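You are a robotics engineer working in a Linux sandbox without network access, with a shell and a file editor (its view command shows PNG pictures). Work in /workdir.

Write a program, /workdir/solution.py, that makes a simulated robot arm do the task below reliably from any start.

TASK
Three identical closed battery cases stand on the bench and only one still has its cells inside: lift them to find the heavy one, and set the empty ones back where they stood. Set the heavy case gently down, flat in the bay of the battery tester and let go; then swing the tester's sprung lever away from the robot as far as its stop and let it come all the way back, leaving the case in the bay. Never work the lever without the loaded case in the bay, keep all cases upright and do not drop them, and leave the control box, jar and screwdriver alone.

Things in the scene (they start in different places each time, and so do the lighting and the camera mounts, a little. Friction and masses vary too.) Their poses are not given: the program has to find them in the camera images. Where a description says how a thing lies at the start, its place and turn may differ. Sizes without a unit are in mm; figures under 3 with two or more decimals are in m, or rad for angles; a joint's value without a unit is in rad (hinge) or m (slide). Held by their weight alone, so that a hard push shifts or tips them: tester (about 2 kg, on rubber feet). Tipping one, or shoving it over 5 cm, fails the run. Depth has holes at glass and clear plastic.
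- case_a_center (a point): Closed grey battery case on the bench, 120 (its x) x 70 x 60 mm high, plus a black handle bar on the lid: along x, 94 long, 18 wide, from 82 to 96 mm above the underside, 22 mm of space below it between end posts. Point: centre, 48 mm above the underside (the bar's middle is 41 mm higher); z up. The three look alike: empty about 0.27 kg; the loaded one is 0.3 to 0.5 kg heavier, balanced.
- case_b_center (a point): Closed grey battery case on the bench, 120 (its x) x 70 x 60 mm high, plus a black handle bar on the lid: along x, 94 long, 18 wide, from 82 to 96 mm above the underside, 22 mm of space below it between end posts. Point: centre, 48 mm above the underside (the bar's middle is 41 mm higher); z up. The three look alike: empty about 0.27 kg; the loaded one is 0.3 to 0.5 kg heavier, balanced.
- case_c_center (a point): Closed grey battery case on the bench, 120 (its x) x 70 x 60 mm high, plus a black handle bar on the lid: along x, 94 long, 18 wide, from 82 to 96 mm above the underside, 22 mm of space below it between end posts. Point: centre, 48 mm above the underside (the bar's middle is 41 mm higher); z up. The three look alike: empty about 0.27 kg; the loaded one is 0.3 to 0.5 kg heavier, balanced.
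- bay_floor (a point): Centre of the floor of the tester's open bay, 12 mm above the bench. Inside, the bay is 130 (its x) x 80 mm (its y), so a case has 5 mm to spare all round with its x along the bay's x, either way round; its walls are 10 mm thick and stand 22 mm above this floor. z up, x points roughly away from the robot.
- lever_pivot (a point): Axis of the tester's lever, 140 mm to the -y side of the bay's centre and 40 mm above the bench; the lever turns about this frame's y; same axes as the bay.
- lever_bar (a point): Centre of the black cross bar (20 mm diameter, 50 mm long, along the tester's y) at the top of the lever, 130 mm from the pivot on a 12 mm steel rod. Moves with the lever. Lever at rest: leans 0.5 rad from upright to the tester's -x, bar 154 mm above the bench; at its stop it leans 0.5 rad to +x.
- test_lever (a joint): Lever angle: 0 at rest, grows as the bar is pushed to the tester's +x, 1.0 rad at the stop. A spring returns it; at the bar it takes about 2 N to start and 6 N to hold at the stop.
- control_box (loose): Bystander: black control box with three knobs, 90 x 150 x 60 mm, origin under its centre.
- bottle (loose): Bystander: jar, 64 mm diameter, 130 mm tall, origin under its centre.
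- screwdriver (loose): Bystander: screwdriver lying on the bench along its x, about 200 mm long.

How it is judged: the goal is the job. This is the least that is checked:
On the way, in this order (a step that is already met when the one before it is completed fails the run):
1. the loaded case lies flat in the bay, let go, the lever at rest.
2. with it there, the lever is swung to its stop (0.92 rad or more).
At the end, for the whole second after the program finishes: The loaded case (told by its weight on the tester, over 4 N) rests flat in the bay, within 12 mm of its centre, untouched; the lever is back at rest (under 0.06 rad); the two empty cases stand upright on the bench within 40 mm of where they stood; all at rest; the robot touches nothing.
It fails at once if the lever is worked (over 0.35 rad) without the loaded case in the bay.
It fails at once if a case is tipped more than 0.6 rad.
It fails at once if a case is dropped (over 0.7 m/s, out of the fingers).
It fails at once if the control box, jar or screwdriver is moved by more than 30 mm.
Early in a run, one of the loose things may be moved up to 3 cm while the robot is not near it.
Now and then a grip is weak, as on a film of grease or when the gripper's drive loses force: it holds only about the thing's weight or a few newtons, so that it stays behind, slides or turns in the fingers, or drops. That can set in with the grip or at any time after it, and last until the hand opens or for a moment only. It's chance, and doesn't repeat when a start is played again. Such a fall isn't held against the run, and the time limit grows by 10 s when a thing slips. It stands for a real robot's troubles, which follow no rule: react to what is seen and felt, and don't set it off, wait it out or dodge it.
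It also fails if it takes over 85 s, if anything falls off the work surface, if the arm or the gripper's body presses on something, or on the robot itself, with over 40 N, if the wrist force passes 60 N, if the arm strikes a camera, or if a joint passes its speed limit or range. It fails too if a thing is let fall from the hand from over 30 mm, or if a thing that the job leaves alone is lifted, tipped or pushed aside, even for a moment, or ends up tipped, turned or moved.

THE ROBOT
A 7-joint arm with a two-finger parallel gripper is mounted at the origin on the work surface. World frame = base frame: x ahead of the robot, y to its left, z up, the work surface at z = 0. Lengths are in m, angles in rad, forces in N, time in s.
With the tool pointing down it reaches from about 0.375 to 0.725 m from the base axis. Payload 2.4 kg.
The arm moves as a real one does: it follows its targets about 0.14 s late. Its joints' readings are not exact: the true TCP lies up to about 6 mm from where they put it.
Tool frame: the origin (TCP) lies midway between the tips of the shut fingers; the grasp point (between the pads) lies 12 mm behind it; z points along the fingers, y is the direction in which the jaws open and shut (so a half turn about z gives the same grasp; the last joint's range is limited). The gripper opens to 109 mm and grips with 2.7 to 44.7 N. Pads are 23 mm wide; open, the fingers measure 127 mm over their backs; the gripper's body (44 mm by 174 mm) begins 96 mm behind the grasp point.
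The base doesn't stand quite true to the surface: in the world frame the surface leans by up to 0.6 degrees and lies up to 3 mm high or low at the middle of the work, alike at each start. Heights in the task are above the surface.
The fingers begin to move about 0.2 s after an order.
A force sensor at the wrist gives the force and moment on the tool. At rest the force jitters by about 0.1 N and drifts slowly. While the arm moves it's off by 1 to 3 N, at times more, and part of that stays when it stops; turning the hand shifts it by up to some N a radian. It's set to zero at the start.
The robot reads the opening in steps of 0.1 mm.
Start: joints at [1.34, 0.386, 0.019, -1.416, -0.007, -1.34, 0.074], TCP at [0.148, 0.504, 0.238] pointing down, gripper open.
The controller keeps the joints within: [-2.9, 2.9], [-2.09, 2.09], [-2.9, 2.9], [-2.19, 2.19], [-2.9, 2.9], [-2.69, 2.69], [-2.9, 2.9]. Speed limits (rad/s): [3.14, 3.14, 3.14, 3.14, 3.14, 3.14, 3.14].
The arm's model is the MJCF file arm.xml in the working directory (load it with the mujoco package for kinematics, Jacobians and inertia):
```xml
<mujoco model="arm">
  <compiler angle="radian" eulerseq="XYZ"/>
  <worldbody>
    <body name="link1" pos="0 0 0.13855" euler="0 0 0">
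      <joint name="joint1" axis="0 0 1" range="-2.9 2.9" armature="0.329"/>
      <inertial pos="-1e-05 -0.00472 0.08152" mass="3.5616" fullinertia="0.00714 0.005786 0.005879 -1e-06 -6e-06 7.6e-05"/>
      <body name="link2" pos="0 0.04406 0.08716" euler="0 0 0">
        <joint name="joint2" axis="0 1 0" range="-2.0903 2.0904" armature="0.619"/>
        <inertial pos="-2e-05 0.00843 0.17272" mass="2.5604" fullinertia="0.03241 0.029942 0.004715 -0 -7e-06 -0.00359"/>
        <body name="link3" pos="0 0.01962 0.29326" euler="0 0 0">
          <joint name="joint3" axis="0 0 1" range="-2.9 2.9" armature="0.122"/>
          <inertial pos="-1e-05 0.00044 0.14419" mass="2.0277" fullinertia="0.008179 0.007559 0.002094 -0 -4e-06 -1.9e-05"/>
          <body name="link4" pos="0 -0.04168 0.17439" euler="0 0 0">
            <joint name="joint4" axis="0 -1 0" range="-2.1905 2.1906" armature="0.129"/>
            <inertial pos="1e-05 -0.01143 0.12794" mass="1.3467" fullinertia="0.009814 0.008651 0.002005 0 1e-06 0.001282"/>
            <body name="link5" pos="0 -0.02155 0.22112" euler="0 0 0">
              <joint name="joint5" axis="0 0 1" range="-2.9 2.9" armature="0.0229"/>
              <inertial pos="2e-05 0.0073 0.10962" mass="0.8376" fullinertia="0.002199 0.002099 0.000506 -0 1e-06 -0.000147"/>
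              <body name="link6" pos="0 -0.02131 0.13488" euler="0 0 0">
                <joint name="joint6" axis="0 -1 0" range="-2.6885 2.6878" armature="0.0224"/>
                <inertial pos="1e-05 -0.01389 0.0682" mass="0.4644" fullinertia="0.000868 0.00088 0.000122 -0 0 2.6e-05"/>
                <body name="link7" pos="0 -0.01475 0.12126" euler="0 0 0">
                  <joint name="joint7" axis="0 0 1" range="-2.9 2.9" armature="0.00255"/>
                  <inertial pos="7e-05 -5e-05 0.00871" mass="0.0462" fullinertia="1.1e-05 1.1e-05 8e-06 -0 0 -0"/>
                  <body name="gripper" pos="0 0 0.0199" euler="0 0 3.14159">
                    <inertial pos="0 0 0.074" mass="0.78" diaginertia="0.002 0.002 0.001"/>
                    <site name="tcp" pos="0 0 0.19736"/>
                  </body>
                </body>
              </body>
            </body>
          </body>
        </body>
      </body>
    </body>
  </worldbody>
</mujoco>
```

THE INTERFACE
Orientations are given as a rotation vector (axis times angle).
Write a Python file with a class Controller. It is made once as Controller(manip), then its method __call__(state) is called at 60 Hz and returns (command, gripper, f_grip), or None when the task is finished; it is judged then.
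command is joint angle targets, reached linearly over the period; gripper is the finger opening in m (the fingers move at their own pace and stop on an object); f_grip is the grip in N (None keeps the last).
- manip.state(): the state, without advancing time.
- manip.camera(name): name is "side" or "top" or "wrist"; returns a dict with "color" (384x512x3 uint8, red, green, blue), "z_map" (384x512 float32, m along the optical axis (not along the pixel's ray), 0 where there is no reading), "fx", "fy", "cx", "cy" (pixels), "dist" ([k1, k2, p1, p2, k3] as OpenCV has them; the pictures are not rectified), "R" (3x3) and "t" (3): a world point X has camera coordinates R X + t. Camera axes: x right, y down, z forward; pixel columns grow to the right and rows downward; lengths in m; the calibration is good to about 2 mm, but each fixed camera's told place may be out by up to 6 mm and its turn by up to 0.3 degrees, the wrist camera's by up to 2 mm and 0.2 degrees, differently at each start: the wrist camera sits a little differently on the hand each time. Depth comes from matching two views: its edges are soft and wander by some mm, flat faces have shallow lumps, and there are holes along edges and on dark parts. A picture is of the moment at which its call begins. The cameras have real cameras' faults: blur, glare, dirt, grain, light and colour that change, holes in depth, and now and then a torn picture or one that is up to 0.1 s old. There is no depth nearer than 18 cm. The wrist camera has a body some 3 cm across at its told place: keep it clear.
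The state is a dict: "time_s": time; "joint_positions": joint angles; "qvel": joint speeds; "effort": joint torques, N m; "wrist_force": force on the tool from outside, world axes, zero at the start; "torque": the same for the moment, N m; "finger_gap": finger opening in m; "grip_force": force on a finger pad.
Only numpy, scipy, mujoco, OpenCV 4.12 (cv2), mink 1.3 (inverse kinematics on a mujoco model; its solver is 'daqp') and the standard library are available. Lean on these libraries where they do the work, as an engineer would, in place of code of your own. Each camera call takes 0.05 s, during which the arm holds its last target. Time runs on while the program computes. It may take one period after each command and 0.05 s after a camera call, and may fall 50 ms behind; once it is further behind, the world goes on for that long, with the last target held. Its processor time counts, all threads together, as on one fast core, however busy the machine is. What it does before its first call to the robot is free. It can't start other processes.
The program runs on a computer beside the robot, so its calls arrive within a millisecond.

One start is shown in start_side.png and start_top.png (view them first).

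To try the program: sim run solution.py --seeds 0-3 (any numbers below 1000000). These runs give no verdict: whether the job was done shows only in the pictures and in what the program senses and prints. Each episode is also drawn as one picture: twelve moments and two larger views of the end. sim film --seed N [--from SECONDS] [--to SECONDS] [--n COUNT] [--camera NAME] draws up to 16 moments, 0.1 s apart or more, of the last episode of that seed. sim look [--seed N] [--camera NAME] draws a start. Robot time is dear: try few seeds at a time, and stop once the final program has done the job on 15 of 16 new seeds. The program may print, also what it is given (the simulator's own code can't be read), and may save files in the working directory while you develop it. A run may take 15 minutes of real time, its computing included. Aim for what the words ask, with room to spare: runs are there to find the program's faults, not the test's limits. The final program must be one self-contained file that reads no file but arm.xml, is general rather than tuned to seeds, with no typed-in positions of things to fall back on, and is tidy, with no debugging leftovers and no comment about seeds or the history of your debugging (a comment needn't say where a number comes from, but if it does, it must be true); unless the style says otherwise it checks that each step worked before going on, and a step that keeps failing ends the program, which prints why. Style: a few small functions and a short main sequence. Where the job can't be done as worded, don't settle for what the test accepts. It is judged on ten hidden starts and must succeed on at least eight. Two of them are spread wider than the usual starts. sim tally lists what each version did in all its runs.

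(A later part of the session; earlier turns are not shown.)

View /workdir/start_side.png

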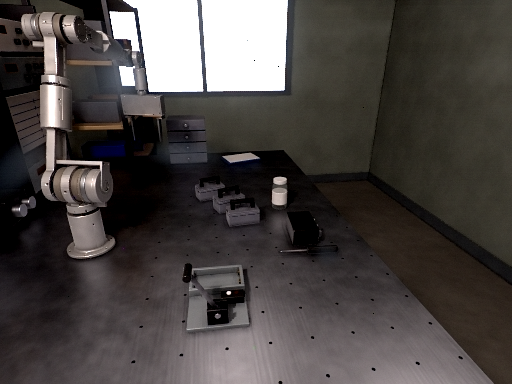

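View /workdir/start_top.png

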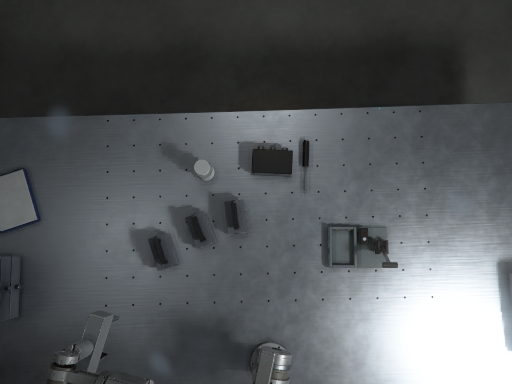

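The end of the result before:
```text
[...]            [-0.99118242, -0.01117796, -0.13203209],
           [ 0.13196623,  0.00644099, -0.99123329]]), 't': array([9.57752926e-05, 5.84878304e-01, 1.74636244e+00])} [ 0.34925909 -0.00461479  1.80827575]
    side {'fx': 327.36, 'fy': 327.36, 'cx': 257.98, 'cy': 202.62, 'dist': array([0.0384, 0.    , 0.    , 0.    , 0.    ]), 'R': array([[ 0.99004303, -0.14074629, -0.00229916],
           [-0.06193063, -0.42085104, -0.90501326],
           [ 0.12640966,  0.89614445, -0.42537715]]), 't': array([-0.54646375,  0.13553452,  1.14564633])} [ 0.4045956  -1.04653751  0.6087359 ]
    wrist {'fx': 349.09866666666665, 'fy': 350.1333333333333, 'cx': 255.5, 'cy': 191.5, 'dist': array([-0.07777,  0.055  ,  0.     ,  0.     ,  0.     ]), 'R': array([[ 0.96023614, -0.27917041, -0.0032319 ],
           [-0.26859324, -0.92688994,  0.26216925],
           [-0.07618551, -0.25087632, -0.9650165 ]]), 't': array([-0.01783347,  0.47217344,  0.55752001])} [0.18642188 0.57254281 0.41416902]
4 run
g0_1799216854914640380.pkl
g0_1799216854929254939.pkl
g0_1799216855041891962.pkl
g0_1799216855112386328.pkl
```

```bash
cd /workdir; cat > v.py <<'E'
import pickle,glob,numpy as np,cv2,mujoco
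def cloud(c):
    h,w=c['z_map'].shape
    u,v=np.meshgrid(np.arange(w),np.arange(h))
    K=np.array([[c['fx'],0,c['cx']],[0,c['fy'],c['cy']],[0,0,1]])
    n=cv2.undistortPoints(np.stack([u,v],-1).reshape(-1,1,2).astype(np.float32),K,np.array(c['dist'])).reshape(h,w,2)
    P=np.dstack([n,np.ones((h,w))])*c['z_map'][...,None]
    return (P-c['t'])@c['R']
def hm(c,lo=-.01,hi=.17):
    P=cloud(c);im=cv2.applyColorMap(np.clip((P[...,2]-lo)/(hi-lo)*255,0,255).astype(np.uint8),cv2.COLORMAP_TURBO)
    im[c['z_map']==0]=0;return im
if __name__=='__main__':
    rows=[]
    for f in sorted(glob.glob('data/g0*')):
        d=pickle.load(open(f,'rb'))
        c=d['top'];a=hm(c)[90:300,90:430];b=c['color'][90:300,90:430,::-1]
        rows.append(cv2.resize(np.hstack([a,b,hm(d['side'])[150:360,100:440]]),None,fx=1.9,fy=1.9,interpolation=cv2.INTER_NEAREST))
    cv2.imwrite('m.png',np.vstack(rows))
    m=mujoco.MjModel.from_xml_path('arm.xml');D=mujoco.MjData(m);D.qpos[:]=d['st']['joint_positions'];mujoco.mj_kinematics(m,D)
    p=D.site_xpos[0];R=D.site_xmat[0].reshape(3,3);w=d['wrist'];print(p,R);print(R.T@(-w['R'].T@w['t']-p),R.T@w['R'].T)
E
python v.py
```

View /workdir/m.png

```text
[0.14453694 0.50404064 0.23823954] [[ 0.27898228  0.9602877  -0.00405188]
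 [ 0.96029306 -0.27898975 -0.0014018 ]
 [-0.00247656 -0.00349991 -0.99999081]]
[ 0.07703212  0.02049144 -0.17619228] [[-1.88532566e-04 -9.65668005e-01 -2.59779269e-01]
 [ 9.99999946e-01 -2.51564412e-04  2.09389873e-04]
 [-2.67552320e-04 -2.59779215e-01  9.65668001e-01]]
```

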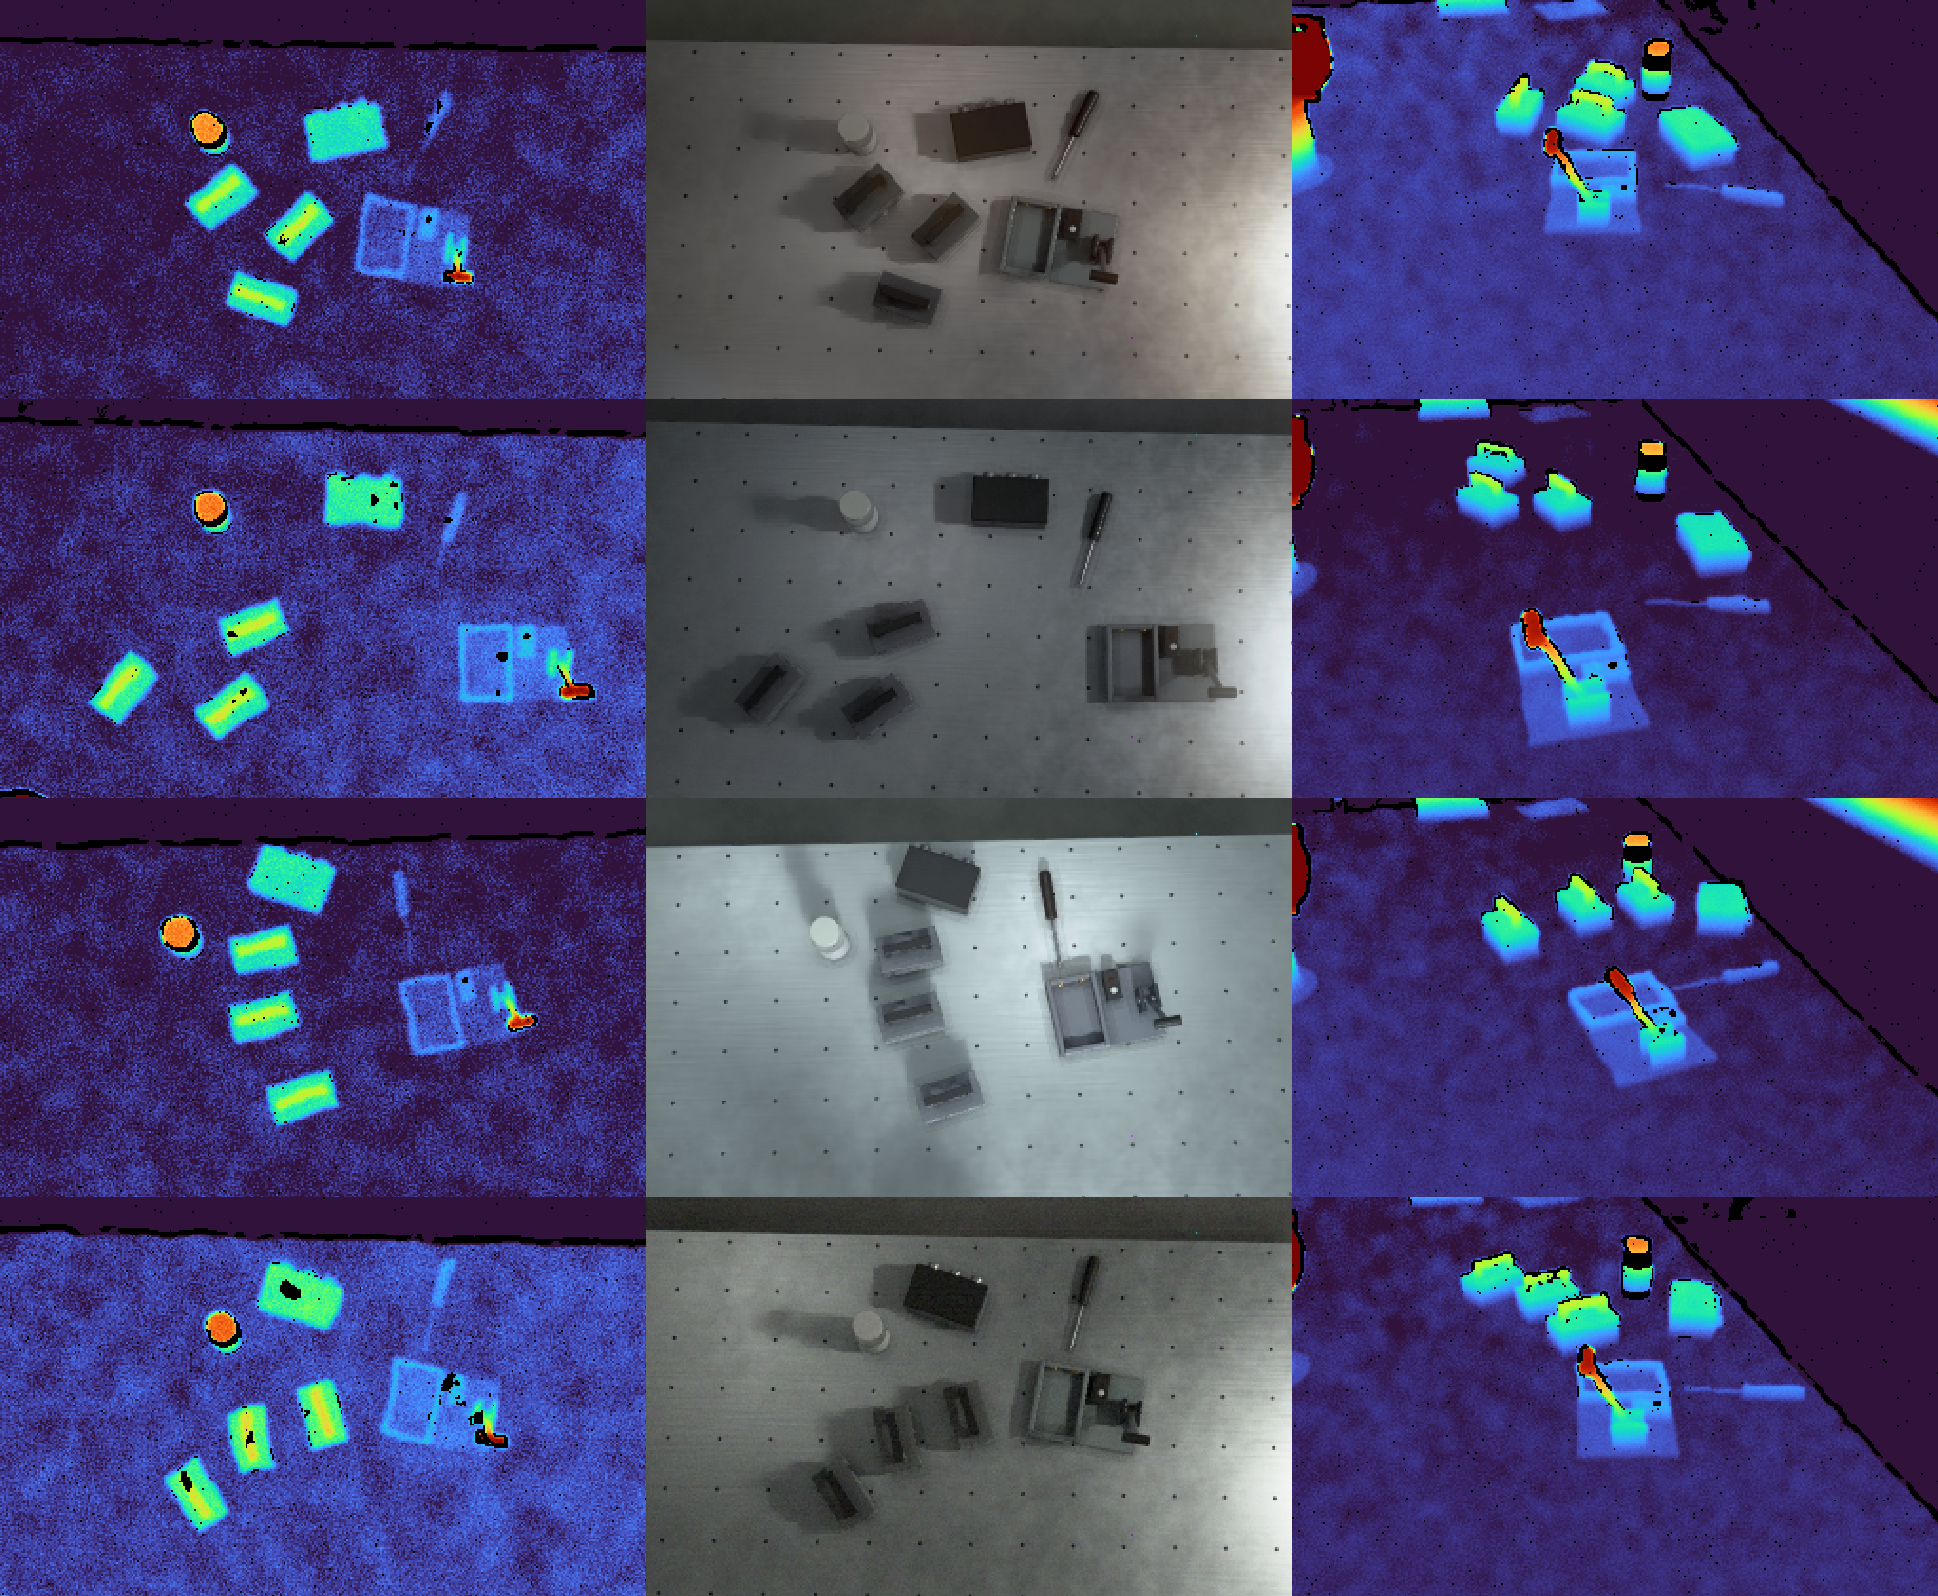

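```bash
cd /workdir; cat > per.py <<'E'
import cv2, numpy as np
from scipy.optimize import least_squares
from scipy.spatial.transform import Rotation

def box(x, y, z): return np.array([x, y, z], float).T
CASE = [box((-.06,.06),(-.035,.035),(0,.06)), box((-.047,.047),(-.009,.009),(.082,.096))]
CELL=.004
def pose(xyz, yaw=0., pitch=0., roll=0.):
    T=np.eye(4);T[:3,:3]=Rotation.from_euler('ZYX',[yaw,pitch,roll]).as_matrix();T[:3,3]=xyz;return T
def cloud(c):
    v,u=np.nonzero(c['z_map'])
    K=np.array([[c['fx'],0,c['cx']],[0,c['fy'],c['cy']],[0,0,1]])
    n=cv2.undistortPoints(np.c_[u,v].astype(np.float32)[:,None],K,np.array(c['dist']))[:,0]
    return (np.c_[n,np.ones(len(n))]*c['z_map'][v,u,None]-c['t'])@c['R']
def plane(P):
    P=P[::7];A=np.c_[P[:,:2],np.ones(len(P))];co=np.array([0,0,np.median(P[np.abs(P[:,2])<.03,2])])
    for tol in(.02,.01,.006):
        k=np.abs(P[:,2]-A@co)<tol;co=np.linalg.lstsq(A[k],P[k,2],rcond=None)[0]
    return co
E
cat > t1.py <<'E'
from per import *
import pickle,glob
rows=[]
for f in sorted(glob.glob('data/g0*')):
    d=pickle.load(open(f,'rb'))
    for n in('top','side','wrist'):
        P=cloud(d[n]);P=P[(np.hypot(P[:,0],P[:,1])<.85)&(P[:,0]>.15)];co=plane(P);r=P[:,2]-P[:,:2]@co[:2]-co[2]
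        print(n,co.round(4),(co@[.5,0,1]).round(4),r[np.abs(r)<.012].std().round(4))
        if n=='top':
            b=P[(r>.14)&(r<.18)&(P[:,1]<0)];print(' bar',np.median(b,0))
E
python t1.py
```

```text
top [-0.0051 -0.0051 -0.0043] -0.0069 0.0049
 bar [ 0.45498853 -0.22103906  0.15562667]
side [-0.0056 -0.0006  0.0013] -0.0015 0.0022
wrist [-0.0079 -0.017   0.0017] -0.0022 0.001
top [-0.005  -0.0072  0.0009] -0.0016 0.0049
 bar [ 0.41704977 -0.42579603  0.16069762]
side [-0.0029 -0.0091 -0.0078] -0.0092 0.0023
wrist [-0.0085 -0.0167  0.0041] -0.0001 0.0011
top [-0.0047  0.0001 -0.0036] -0.006 0.0049
 bar [ 0.53783777 -0.33226777  0.14918877]
side [-0.0058 -0.0047 -0.0032] -0.0061 0.0021
wrist [-0.0077 -0.0166  0.0012] -0.0027 0.0009
top [ 0.0003 -0.0036  0.0025] 0.0026 0.0048
 bar [ 0.52406053 -0.30221443  0.16043337]
side [ 0.0009 -0.0018 -0.0056] -0.0051 0.0023
wrist [-0.0053 -0.0165  0.0023] -0.0003 0.0011
```

```bash
cd /workdir; cat >> per.py <<'E'
from scipy.ndimage import distance_transform_edt
CELL=.005
TESTER=[box((-.075,.075),(-.05,.05),(0,.012)),
 box((-.075,.075),(.04,.05),(0,.034)),box((-.075,.075),(-.05,-.04),(0,.034)),
 box((.065,.075),(-.05,.05),(0,.034)),box((-.075,-.065),(-.05,.05),(0,.034))]
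BAR=box((-.072,-.052),(-.165,-.115),(.144,.164))
def hmap(P,lo,hi):
    shape=np.ceil((hi-lo)/CELL).astype(int)
    ij=np.floor((P[:,:2]-lo)/CELL).astype(int);k=((ij>=0)&(ij<shape)).all(1)
    H=np.full(shape,-1,np.float32);np.maximum.at(H,tuple(ij[k].T),P[k,2].clip(0,.2))
    return H[tuple(distance_transform_edt(H<0,return_distances=False,return_indices=True))]
def search(H,lo,model,yaws,count,n):
    g=np.stack(np.mgrid[-n:n+1,-n:n+1],-1)*CELL
    Hp=np.pad(H,n);S=[]
    for a in yaws:
        p=g@pose((0,0,0),a)[:2,:2];T=np.zeros(p.shape[:2],np.float32);M=T.copy()
        for l,h in model:
            out=np.maximum(l[:2]-p,p-h[:2]).max(-1);T[out<0]=np.maximum(T[out<0],h[2]);M[out<.015]=1
        T=cv2.GaussianBlur(T,(0,0),.7)
        S.append(np.sqrt(cv2.matchTemplate(Hp,T,cv2.TM_SQDIFF,mask=M).clip(0)/M.sum()))
    S=np.array(S);out=[]
    for _ in range(count):
        k,i,j=np.unravel_index(S.argmin(),S.shape);out.append((*(lo+(np.array([i,j])+.5)*CELL),yaws[k],S[k,i,j]))
        S[:,max(i-12,0):i+13,max(j-12,0):j+13]=9
    return np.array(out)
E
cat > t1.py <<'E'
from per import *
import pickle,glob,time
np.set_printoptions(precision=4,suppress=True)
cv2.setNumThreads(1)
for f in sorted(glob.glob('data/g0*')):
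    d=pickle.load(open(f,'rb'));t=time.time()
    P=cloud(d['top']);P=P[(np.hypot(P[:,0],P[:,1])<.85)&(P[:,0]>.15)];co=plane(P);P[:,2]-=P[:,:2]@co[:2]+co[2]
    lo,hi=np.array([.2,-.65]),np.array([.85,.65]);H=hmap(P,lo,hi)
    print(search(H,lo,CASE,np.arange(0,np.pi,np.pi/24),5,18))
    print(search(H,lo,TESTER+[BAR],np.arange(-.9,.91,.06),2,40),time.time()-t)
E
python t1.py
```

```text
[[ 0.4175  0.1475  1.309   0.0111]
 [ 0.5575  0.0725  2.4871  0.0143]
 [ 0.6125  0.2275  2.2253  0.0143]
 [ 0.7625 -0.0475  0.3927  0.0239]
 [ 0.7425  0.0275  0.2618  0.0246]]
[[ 0.5375 -0.0925 -0.12    0.0171]
 [ 0.4675 -0.0775  0.36    0.0211]] 0.9537458419799805
[[ 0.3775  0.2025  2.2253  0.0118]
 [ 0.5275  0.1675  1.9635  0.012 ]
 [ 0.4075  0.4125  2.4871  0.0144]
 [ 0.7875 -0.0825  0.      0.0234]
 [ 0.7925  0.0025  0.      0.0238]]
[[ 0.4625 -0.2875  0.12    0.02  ]
 [ 0.5275 -0.2825  0.06    0.0229]] 0.9315187931060791
[[0.4125 0.0725 1.8326 0.0122]
 [0.5725 0.1425 1.8326 0.0134]
 [0.7025 0.1425 1.7017 0.0137]
 [0.8175 0.0675 1.5708 0.0227]
 [0.7375 0.3075 0.7854 0.0336]]
[[ 0.5675 -0.1875  0.24    0.0172]
 [ 0.4975 -0.1925  0.72    0.0226]] 0.8609395027160645
[[0.5325 0.1525 0.1309 0.0118]
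 [0.5775 0.0125 0.2618 0.0119]
 [0.4175 0.2475 0.5236 0.0126]
 [0.8075 0.0825 1.309  0.0256]
 [0.8025 0.0175 2.618  0.0268]]
[[ 0.6025 -0.1675 -0.06    0.0194]
 [ 0.5325 -0.1575  0.42    0.0212]] 0.8535976409912109
```

```bash
cd /workdir; cat > ex1.py <<'E'
import sys; sys.path.insert(0,'/workdir')
import pickle,time,mujoco,mink
E
cat per.py >> ex1.py; cat >> ex1.py <<'E'
DT=1/60
def hand(xyz,yaw): return pose(xyz,yaw,0,np.pi)
class Controller:
    def __init__(s,m):
        s.m=m;s.model=mujoco.MjModel.from_xml_path('arm.xml');s.cfg=mink.Configuration(s.model)
        s.task=mink.FrameTask('tcp','site',1.,.5,lm_damping=1e-3);s.post=mink.PostureTask(s.model,[0,0,.01,0,.01,0,0]);s.post.set_target(np.zeros(7))
        s.lim=[mink.ConfigurationLimit(s.model)]
        s.gen=s.run();s.open=.109;s.f=40;s.log=[];s.pics=[];s.tag=''
    def __call__(s,st):
        s.st=st
        try: next(s.gen)
        except StopIteration:
            pickle.dump((s.log,s.pics),open(f'/workdir/data/e1_{time.time_ns()}.pkl','wb'));return None
        s.log.append(dict(st,cmd=s.cfg.q,tag=s.tag));return s.cfg.q,s.open,s.f
    def cam(s,n):
        c=s.m.camera(n);s.pics.append(dict(c,name=n,tag=s.tag,q=s.st['joint_positions']));return c
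    def tcp(s): return s.cfg.get_transform_frame_to_world('tcp','site')
    def move(s,T,v=.35,w=1.2):
        A=s.tcp();B=mink.SE3.from_matrix(T);d=np.linalg.norm(B.translation()-A.translation());r=(A.rotation().inverse()@B.rotation()).log()
        n=int(max(d/v,np.linalg.norm(r)/w,np.sqrt(d*4),.3)/DT)
        for i in range(1,n+1):
            u=i/n;u=u**3*(10-15*u+6*u*u)
            s.task.set_target(mink.SE3.from_rotation_and_translation(A.rotation()@mink.SO3.exp(r*u),A.translation()*(1-u)+B.translation()*u))
            for _ in range(2): s.cfg.integrate_inplace(mink.solve_ik(s.cfg,[s.task,s.post],DT,'daqp',1e-5,limits=s.lim),DT)
            yield
    def wait(s,t):
        for _ in range(int(t/DT)): yield
    def run(s):
        s.cfg.update(s.st['joint_positions'])
        P=cloud(s.cam('top'));P=P[(np.hypot(P[:,0],P[:,1])<.85)&(P[:,0]>.15)];co=plane(P);P[:,2]-=P[:,:2]@co[:2]+co[2]
        lo,hi=np.array([.2,-.65]),np.array([.85,.65]);H=hmap(P,lo,hi)
        C=search(H,lo,CASE,np.arange(0,np.pi,np.pi/24),3,18);B=search(H,lo,TESTER+[BAR],np.arange(-.6,.61,.06),1,40)[0]
        print(C,B)
        s.tag='c'
        for k,c in enumerate(C[np.argsort(-C[:,1])]):
            az=np.arctan2(c[1],c[0]);yaw=az+(c[2]-az+np.pi/2)%np.pi-np.pi/2
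            s.open=.109;s.tag=f'go{k}';yield from s.move(hand((*c[:2],.18),yaw));yield from s.wait(.5)
            s.tag=f'look{k}';P=cloud(s.cam('wrist'));s.cam('wrist');co=plane(P);z0=co@[c[0],c[1],1]
            p=(P-[c[0],c[1],z0])@pose((0,0,0),yaw)[:3,:3];p=p[(abs(p[:,0])<.08)&(abs(p[:,1])<.05)&(abs(p[:,2]-.06)<.008)]
            mid=np.percentile(p,[1,99],axis=0).mean(0);xy=c[:2]+pose((0,0,0),yaw)[:2,:2]@mid[:2];print(mid,co)
            s.open=.055;s.tag=f'down{k}';yield from s.move(hand((*xy,z0+.072),yaw));s.tag=f'pre{k}';yield from s.wait(.6)
            s.tag=f'close{k}';s.open=0;yield from s.wait(1.2);s.cam('wrist')
            s.tag=f'lift{k}';yield from s.move(hand((*xy,z0+.092),yaw),.03);s.tag=f'hold{k}';yield from s.wait(1);s.cam('wrist')
            s.tag=f'lower{k}';yield from s.move(hand((*xy,z0+.072),yaw),.03);yield from s.wait(.4)
            s.tag=f'open{k}';s.open=.055;yield from s.wait(1)
            if k==2:
                s.open=0;yield from s.wait(1)
                s.tag='carry';yield from s.move(hand((*xy,.19),yaw));yield from s.move(hand((*B[:2],.19),B[2]));yield from s.wait(.5);s.tag='hi';s.cam('wrist')
                yield from s.move(hand((*B[:2],.125),B[2]));yield from s.wait(.5);s.tag='lo';s.cam('wrist');s.cam('wrist')
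                s.tag='back';yield from s.move(hand((*B[:2],.19),B[2]));yield from s.move(hand((*xy,.19),yaw));yield from s.move(hand((*xy,z0+.072),yaw),.08);yield from s.wait(.4);s.open=.109;yield from s.wait(1)
            s.tag=f'up{k}';yield from s.move(hand((*xy,.18),yaw))
        s.tag='tobay';yield from s.move(hand((*B[:2],.2),B[2]));yield from s.wait(.5);s.tag='bay';s.cam('wrist');s.cam('wrist')
        L=pose((*B[:2],0),B[2])@[-.05,-.12,.24,1]
        s.tag='tolev';yield from s.move(hand(L[:3],B[2]));yield from s.wait(.5);s.tag='lev';s.cam('wrist');s.cam('side')
E
sim run ex1.py --seeds 2-3
```

```text
seed 2: ran (38.1 s, 0.1 s of it while the program computed)
  peaks (forces smoothed over 0.04 s; joint_speed as a share of its limit): {'wrist_N': 4.25, 'joint_speed': 0.42}
  printed:
    [[0.5325     0.1525     0.13089969 0.01184713]
     [0.5775     0.0125     0.26179939 0.01190917]
     [0.4175     0.2475     0.52359878 0.0126156 ]] [ 0.6025     -0.1675     -0.06        0.01940484]
    [-0.00800646  0.00254122  0.05886623] [-0.01324987 -0.01232819  0.00186656]
    [-0.01659825 -0.00132696  0.05885408] [-0.01547884 -0.00962463  0.00250812]
    [-0.00994797  0.0019827   0.05876011] [-0.01578059 -0.006842    0.00228389]
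seed 3: ran (40.18 s, 0.12 s of it while the program computed)
  peaks (forces smoothed over 0.04 s; joint_speed as a share of its limit): {'wrist_N': 6.52, 'joint_speed': 0.96}
  printed:
    [[0.3775     0.2025     2.2252948  0.01179539]
     [0.5275     0.1675     1.96349541 0.01196645]
     [0.4075     0.4125     2.48709418 0.01437911]] [ 0.4625     -0.2875      0.12        0.02001323]
    [-6.82305353e-03 -4.73305143e-05  5.85208303e-02] [-0.01231169 -0.01143456  0.00302975]
    [-0.00720276 -0.00043731  0.05859651] [-0.01382745 -0.0086144   0.00222942]
    [-0.00424046 -0.00021649  0.05926284] [-0.01456206 -0.00655626  0.00276954]
seed 2 drawn, picture: /workdir/pics/film_6_2.png
seed 3 drawn, picture: /workdir/pics/film_6_3.png
2 run
```

```bash
cd /workdir; python -c "import matplotlib; print(matplotlib.__version__)"; cat > t2.py <<'E'
import pickle,glob,numpy as np,cv2,mujoco,itertools
from v import hm
np.set_printoptions(precision=2,suppress=True,linewidth=200)
m=mujoco.MjModel.from_xml_path('arm.xml');D=mujoco.MjData(m)
def fk(q): D.qpos[:]=q;mujoco.mj_kinematics(m,D);return D.site_xpos[0].copy()
rows=[]
for f in sorted(glob.glob('data/e1*')):
    log,pics=pickle.load(open(f,'rb'))
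    for tag,g in itertools.groupby(log,lambda s:s['tag']):
        g=list(g);F=np.array([s['wrist_force'] for s in g]);e=g[-1]
        print(f"{tag:7s}{e['time_s']:5.1f}",F[-10:].mean(0),F[-10:].std(0),'rng',F[:,2].min().round(1),F[:,2].max().round(1),np.mean([s['torque'] for s in g[-10:]],0),'err',(fk(e['joint_positions'])-fk(e['cmd']))*1e3,round(e['finger_gap'],4),round(e['grip_force'],1),np.abs([s['qvel'] for s in g]).max().round(1))
    sel={p['tag']:p for p in pics if p['name']=='wrist'}
    sel=[sel[k] for k in('look1','hold1','lo','bay','lev')]
    rows+=[np.hstack([cv2.convertScaleAbs(p['color'][...,::-1],alpha=1.6) for p in sel]),np.hstack([hm(p,-.02,.13) for p in sel])]
cv2.imwrite('m.png',np.vstack(rows))
E
python t2.py
```

View /workdir/m.png

View /workdir/pics/film_6_3.png

```text
go0      2.3 [-0.14 -0.91 -0.49] [0.06 0.1  0.06] rng -1.4 0.9 [-0.01  0.   -0.01] err [ 0.24 -0.28  0.1 ] 0.1089 0.0 1.7
down0    3.0 [-0.32 -0.98 -1.31] [0.24 0.19 0.2 ] rng -1.7 1.0 [-0.01  0.01 -0.01] err [ 1.17 -0.12 12.25] 0.0561 0.0 0.7
pre0     3.6 [-0.18 -0.98 -0.17] [0.07 0.11 0.09] rng -1.4 -0.0 [-0.01  0.01 -0.01] err [0.15 0.1  0.22] 0.055 0.0 0.3
close0   4.8 [ 0.37 -0.33  0.95] [0.05 0.08 0.1 ] rng -1.3 1.7 [-0.06 -0.04  0.05] err [1.08 1.09 0.04] 0.0178 40.0 0.2
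lift0    5.5 [ 0.16 -0.65 -5.99] [0.2  0.21 0.27] rng -7.6 1.2 [ 0.02 -0.04 -0.  ] err [-0.45  0.23 -3.47] 0.0178 39.9 0.2
hold0    6.5 [ 0.01 -0.74 -6.21] [0.1  0.07 0.07] rng -6.4 -5.9 [-0.02  0.01 -0.01] err [-0.41  0.32 -0.01] 0.0178 39.9 0.1
lower0   7.6 [-0.28 -0.98 -6.27] [0.06 0.06 0.08] rng -7.0 -5.2 [-0.03  0.01 -0.01] err [0.07 0.07 0.15] 0.0178 39.9 0.1
open0    8.6 [-0.15 -0.96 -0.48] [0.16 0.11 0.09] rng -6.2 0.9 [-0.01  0.01 -0.01] err [0.25 0.14 0.29] 0.055 0.0 0.0
up0      9.3 [-0.22 -0.91  0.55] [0.32 0.24 0.28] rng -2.0 1.0 [ 0.    0.01 -0.01] err [  0.21  -0.26 -13.99] 0.055 0.0 0.7
go1     10.7 [-0.26 -0.88 -0.48] [0.23 0.32 0.16] rng -1.9 0.7 [-0.01  0.01 -0.01] err [-0.21  0.77 -0.1 ] 0.1089 0.0 0.9
down1   11.5 [-0.45 -0.7  -0.98] [0.37 0.26 0.47] rng -1.6 1.3 [-0.    0.01 -0.01] err [ 1.12 -1.64 12.93] 0.0561 0.0 0.8
pre1    12.1 [-0.29 -0.86 -0.37] [0.08 0.09 0.08] rng -1.3 -0.2 [-0.01  0.01 -0.  ] err [0.06 0.09 0.16] 0.055 0.0 0.3
close1  13.3 [ 0.24 -0.5  -0.1 ] [0.1  0.11 0.09] rng -0.6 2.0 [ 0.06 -0.09 -0.  ] err [0.09 0.09 0.02] 0.0178 39.9 0.2
lift1   14.0 [-0.29 -0.9  -2.88] [0.12 0.24 0.18] rng -3.8 -0.0 [ 0.   -0.01 -0.01] err [-0.84 -0.52 -2.72] 0.0178 39.9 0.2
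hold1   15.0 [-0.43 -0.74 -3.13] [0.08 0.11 0.07] rng -3.3 -2.5 [-0.01  0.01 -0.01] err [-0.11 -0.01 -0.02] 0.0178 39.9 0.1
lower1  16.1 [ 0.02 -0.96 -2.74] [0.11 0.08 0.08] rng -3.4 -2.2 [-0.02  0.01 -0.  ] err [0.05 0.07 0.09] 0.0178 39.9 0.2
open1   17.1 [-0.22 -0.89 -0.19] [0.11 0.09 0.09] rng -2.8 0.3 [-0.01  0.   -0.01] err [0.17 0.02 0.11] 0.055 0.0 0.0
up1     17.8 [ 0.15 -0.97  0.61] [0.51 0.37 0.45] rng -2.0 1.2 [-0.01 -0.   -0.  ] err [ -0.65  -0.07 -13.74] 0.055 0.0 0.8
go2     19.0 [-0.25 -0.7  -0.25] [0.13 0.09 0.07] rng -0.9 0.8 [-0.01  0.   -0.  ] err [-0.49 -0.67  0.19] 0.1089 0.0 0.8
down2   19.8 [ 0.12 -1.03 -0.54] [0.25 0.48 0.36] rng -1.1 1.2 [-0.01  0.01  0.  ] err [ 0.91 -0.16 12.19] 0.0561 0.0 0.7
pre2    20.4 [-0.5  -0.72 -0.09] [0.07 0.1  0.07] rng -1.2 0.0 [-0.01  0.01 -0.01] err [0.14 0.1  0.18] 0.055 0.0 0.3
close2  21.6 [ 0.05 -0.54  1.48] [0.08 0.1  0.08] rng -0.4 1.8 [-0.01  0.03 -0.01] err [1.08 0.52 0.06] 0.0178 39.9 0.2
lift2   22.3 [-0.24 -0.78 -2.71] [0.11 0.18 0.3 ] rng -4.0 1.7 [-0.01 -0.01 -0.  ] err [-0.73 -0.16 -3.14] 0.0178 39.9 0.2
hold2   23.3 [-0.27 -0.71 -2.93] [0.08 0.06 0.09] rng -3.1 -2.3 [-0.01  0.01 -0.01] err [-0.13  0.02 -0.01] 0.0178 39.9 0.1
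lower2  24.4 [-0.29 -0.66 -2.85] [0.09 0.09 0.07] rng -3.2 -2.0 [-0.02  0.02 -0.01] err [0.11 0.04 0.13] 0.0178 39.9 0.1
open2   26.4 [-0.28 -0.39  0.94] [0.06 0.07 0.11] rng -2.8 3.6 [-0.02  0.12 -0.01] err [ 0.17 -0.17  0.18] 0.0178 40.0 0.0
carry   29.0 [ 0.28 -0.4  -2.98] [0.15 0.24 0.1 ] rng -5.0 1.1 [-0.  0. -0.] err [-0.47  0.43  0.15] 0.0178 39.9 3.0
hi      30.0 [ 0.33 -0.48 -2.46] [0.12 0.07 0.06] rng -4.0 -0.7 [ 0.01  0.01 -0.  ] err [ 0.3  -0.01  0.29] 0.0178 39.9 0.5
back    34.9 [-0.1  -0.61 -0.24] [0.08 0.09 0.08] rng -4.8 0.1 [-0.  0. -0.] err [ 0.11 -0.09  0.02] 0.1086 0.0 3.0
up2     35.6 [-0.42 -0.5   0.6 ] [0.25 0.36 0.54] rng -2.0 1.3 [-0.   -0.   -0.01] err [ -0.51  -0.26 -14.29] 0.1089 0.0 0.7
tobay   37.4 [ 0.4  -0.43  0.18] [0.15 0.2  0.09] rng -2.1 1.2 [0. 0. 0.] err [-0.55  0.16  0.16] 0.1089 0.0 3.0
tolev   38.8 [ 0.29 -0.65 -0.1 ] [0.22 0.19 0.13] rng -1.3 0.9 [-0.  0. -0.] err [-0.41  0.41  0.07] 0.1089 0.0 0.6
go0      1.9 [-0.33 -0.41 -0.22] [0.18 0.22 0.11] rng -1.1 1.6 [ 0.   -0.01 -0.01] err [-0.25  0.16  0.05] 0.1089 0.0 1.2
down0    2.6 [-0.39 -0.46 -0.53] [0.17 0.14 0.16] rng -0.8 1.3 [-0.    0.01 -0.01] err [ 2.18 -0.1  12.37] 0.0561 0.0 0.8
pre0     3.2 [-0.08 -0.43  0.07] [0.11 0.06 0.07] rng -1.1 0.2 [ 0. -0. -0.] err [0.15 0.15 0.17] 0.055 0.0 0.3
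close0   4.4 [-0.14 -0.19  0.31] [0.09 0.11 0.1 ] rng -0.6 1.5 [ 0.03 -0.01 -0.02] err [-0.16  0.64 -0.02] 0.0179 7.8 1.2
lift0    5.1 [-1.1   0.75 -1.13] [0.22 0.2  0.26] rng -1.6 0.6 [ 0.25  0.15 -0.  ] err [-0.3  -0.16 -2.7 ] 0.0179 7.8 0.1
hold0    6.1 [-1.14  0.74 -0.68] [0.08 0.09 0.07] rng -1.0 -0.5 [0.25 0.16 0.  ] err [-0.12 -0.11 -0.01] 0.0179 7.8 0.1
lower0   7.2 [-0.87  1.25  0.95] [0.08 0.1  0.07] rng -0.8 1.3 [0.32 0.11 0.  ] err [0.43 0.2  0.14] 0.0179 7.8 0.1
open0    8.2 [-0.19 -0.42  0.2 ] [0.09 0.15 0.09] rng -0.2 1.0 [ 0. -0. -0.] err [-1.23 -1.16 -0.21] 0.055 0.0 0.1
up0      8.9 [-0.05 -0.59  0.56] [0.46 0.2  0.76] rng -1.8 1.3 [ 0.01 -0.   -0.01] err [ -1.31  -0.54 -14.23] 0.055 0.0 0.8
go1     10.2 [-0.48 -0.49 -0.05] [0.1  0.09 0.16] rng -0.9 1.0 [ 0.    0.   -0.01] err [-0.78  0.41  0.13] 0.1089 0.0 0.6
down1   10.9 [-0.68 -0.81 -0.3 ] [0.17 0.23 0.27] rng -0.7 1.3 [ 0.    0.01 -0.01] err [ 2.73 -0.5  12.34] 0.0561 0.0 0.8
pre1    11.5 [-0.39 -0.47  0.24] [0.09 0.13 0.06] rng -0.8 0.5 [ 0.    0.   -0.01] err [0.15 0.11 0.18] 0.055 0.0 0.3
close1  12.7 [-0.31 -0.61 -0.25] [0.09 0.1  0.08] rng -1.3 0.4 [-0.01 -0.03 -0.  ] err [ 0.09 -0.06 -0.01] 0.0183 37.6 1.2
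lift1   13.4 [-0.32 -0.35 -2.55] [0.18 0.3  0.19] rng -3.4 -0.0 [ 0.01 -0.01 -0.01] err [-0.62 -0.23 -2.98] 0.0183 37.6 0.2
hold1   14.4 [-0.35 -0.36 -2.79] [0.08 0.08 0.1 ] rng -3.0 -2.3 [ 0.    0.01 -0.  ] err [-0.08 -0.03  0.  ] 0.0183 37.6 0.1
lower1  15.5 [-0.5  -0.35 -2.24] [0.06 0.08 0.12] rng -2.9 -2.0 [-0.    0.   -0.01] err [0.11 0.02 0.15] 0.0183 37.6 0.1
open1   16.5 [-0.41 -0.27  0.31] [0.09 0.09 0.08] rng -2.2 1.0 [ 0. -0. -0.] err [0.15 0.03 0.14] 0.055 0.0 0.3
up1     17.2 [-0.63  0.04  0.55] [0.51 0.61 0.25] rng -1.6 1.0 [ 0.01 -0.01 -0.01] err [ -0.41  -0.12 -14.23] 0.055 0.0 0.7
go2     18.5 [-0.3  -0.21  0.28] [0.12 0.18 0.14] rng -1.5 1.1 [-0.   -0.   -0.01] err [-0.46  0.46  0.15] 0.1089 0.0 0.9
down2   19.2 [-0.34 -0.71 -0.6 ] [0.34 0.22 0.26] rng -0.8 1.5 [ 0.01  0.   -0.01] err [ 1.81  0.5  12.27] 0.0561 0.0 0.7
pre2    19.8 [-0.37 -0.43  0.08] [0.09 0.08 0.07] rng -0.7 0.2 [ 0.01  0.   -0.  ] err [ 0.18 -0.05  0.19] 0.055 0.0 0.3
close2  21.0 [-0.27 -0.28 -0.06] [0.06 0.1  0.08] rng -1.0 1.8 [ 0.07 -0.02 -0.01] err [-0.01  0.16 -0.05] 0.0179 39.2 1.1
lift2   21.7 [-0.6  -0.46 -2.16] [0.1  0.13 0.33] rng -3.5 0.1 [ 0.02 -0.01 -0.01] err [-0.5  -0.13 -3.05] 0.0178 39.2 0.2
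hold2   22.7 [-0.33 -0.61 -2.65] [0.08 0.09 0.1 ] rng -2.8 -2.2 [ 0.01  0.01 -0.01] err [-0.12 -0.22  0.01] 0.0178 39.2 0.1
lower2  23.8 [-0.46 -0.51 -2.18] [0.1  0.07 0.05] rng -2.8 -1.4 [ 0.    0.01 -0.01] err [ 0.1  -0.1   0.12] 0.0178 39.2 0.1
open2   25.8 [-0.46 -0.64  0.22] [0.1  0.08 0.1 ] rng -2.4 0.8 [-0.01 -0.   -0.03] err [ 0.14 -0.12  0.12] 0.0178 39.5 0.4
carry   27.9 [-0.61 -0.35 -2.48] [0.13 0.19 0.08] rng -4.8 0.4 [ 0.01  0.   -0.01] err [-0.19  1.39  0.08] 0.0178 39.5 0.7
hi      28.9 [-0.4  -0.51 -2.28] [0.11 0.06 0.07] rng -4.0 -0.7 [ 0.    0.02 -0.01] err [ 0.2  -0.24  0.41] 0.0178 39.5 0.5
back    33.3 [-0.57 -0.38  0.09] [0.08 0.11 0.08] rng -4.9 0.5 [ 0.   -0.   -0.01] err [ 0.18 -0.03  0.17] 0.1086 0.0 0.7
up2     34.0 [-0.81 -0.78  0.42] [0.58 0.31 0.35] rng -1.6 1.0 [ 0.01 -0.01 -0.01] err [ -0.43  -0.06 -14.35] 0.1089 0.0 0.7
tobay   35.4 [-0.61 -0.32 -0.07] [0.12 0.1  0.13] rng -1.1 1.3 [ 0.01 -0.01 -0.01] err [-0.45  0.43  0.17] 0.1089 0.0 0.6
tolev   36.7 [-0.73 -0.55  0.06] [0.09 0.07 0.1 ] rng -1.3 0.9 [ 0.01 -0.   -0.01] err [ 0.95  1.9  -0.3 ] 0.1089 0.0 0.5
Traceback (most recent call last):
  File "<string>", line 1, in <module>
    import matplotlib; print(matplotlib.__version__)
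    ^^^^^^^^^^^^^^^^^
ModuleNotFoundError: No module named 'matplotlib'
```

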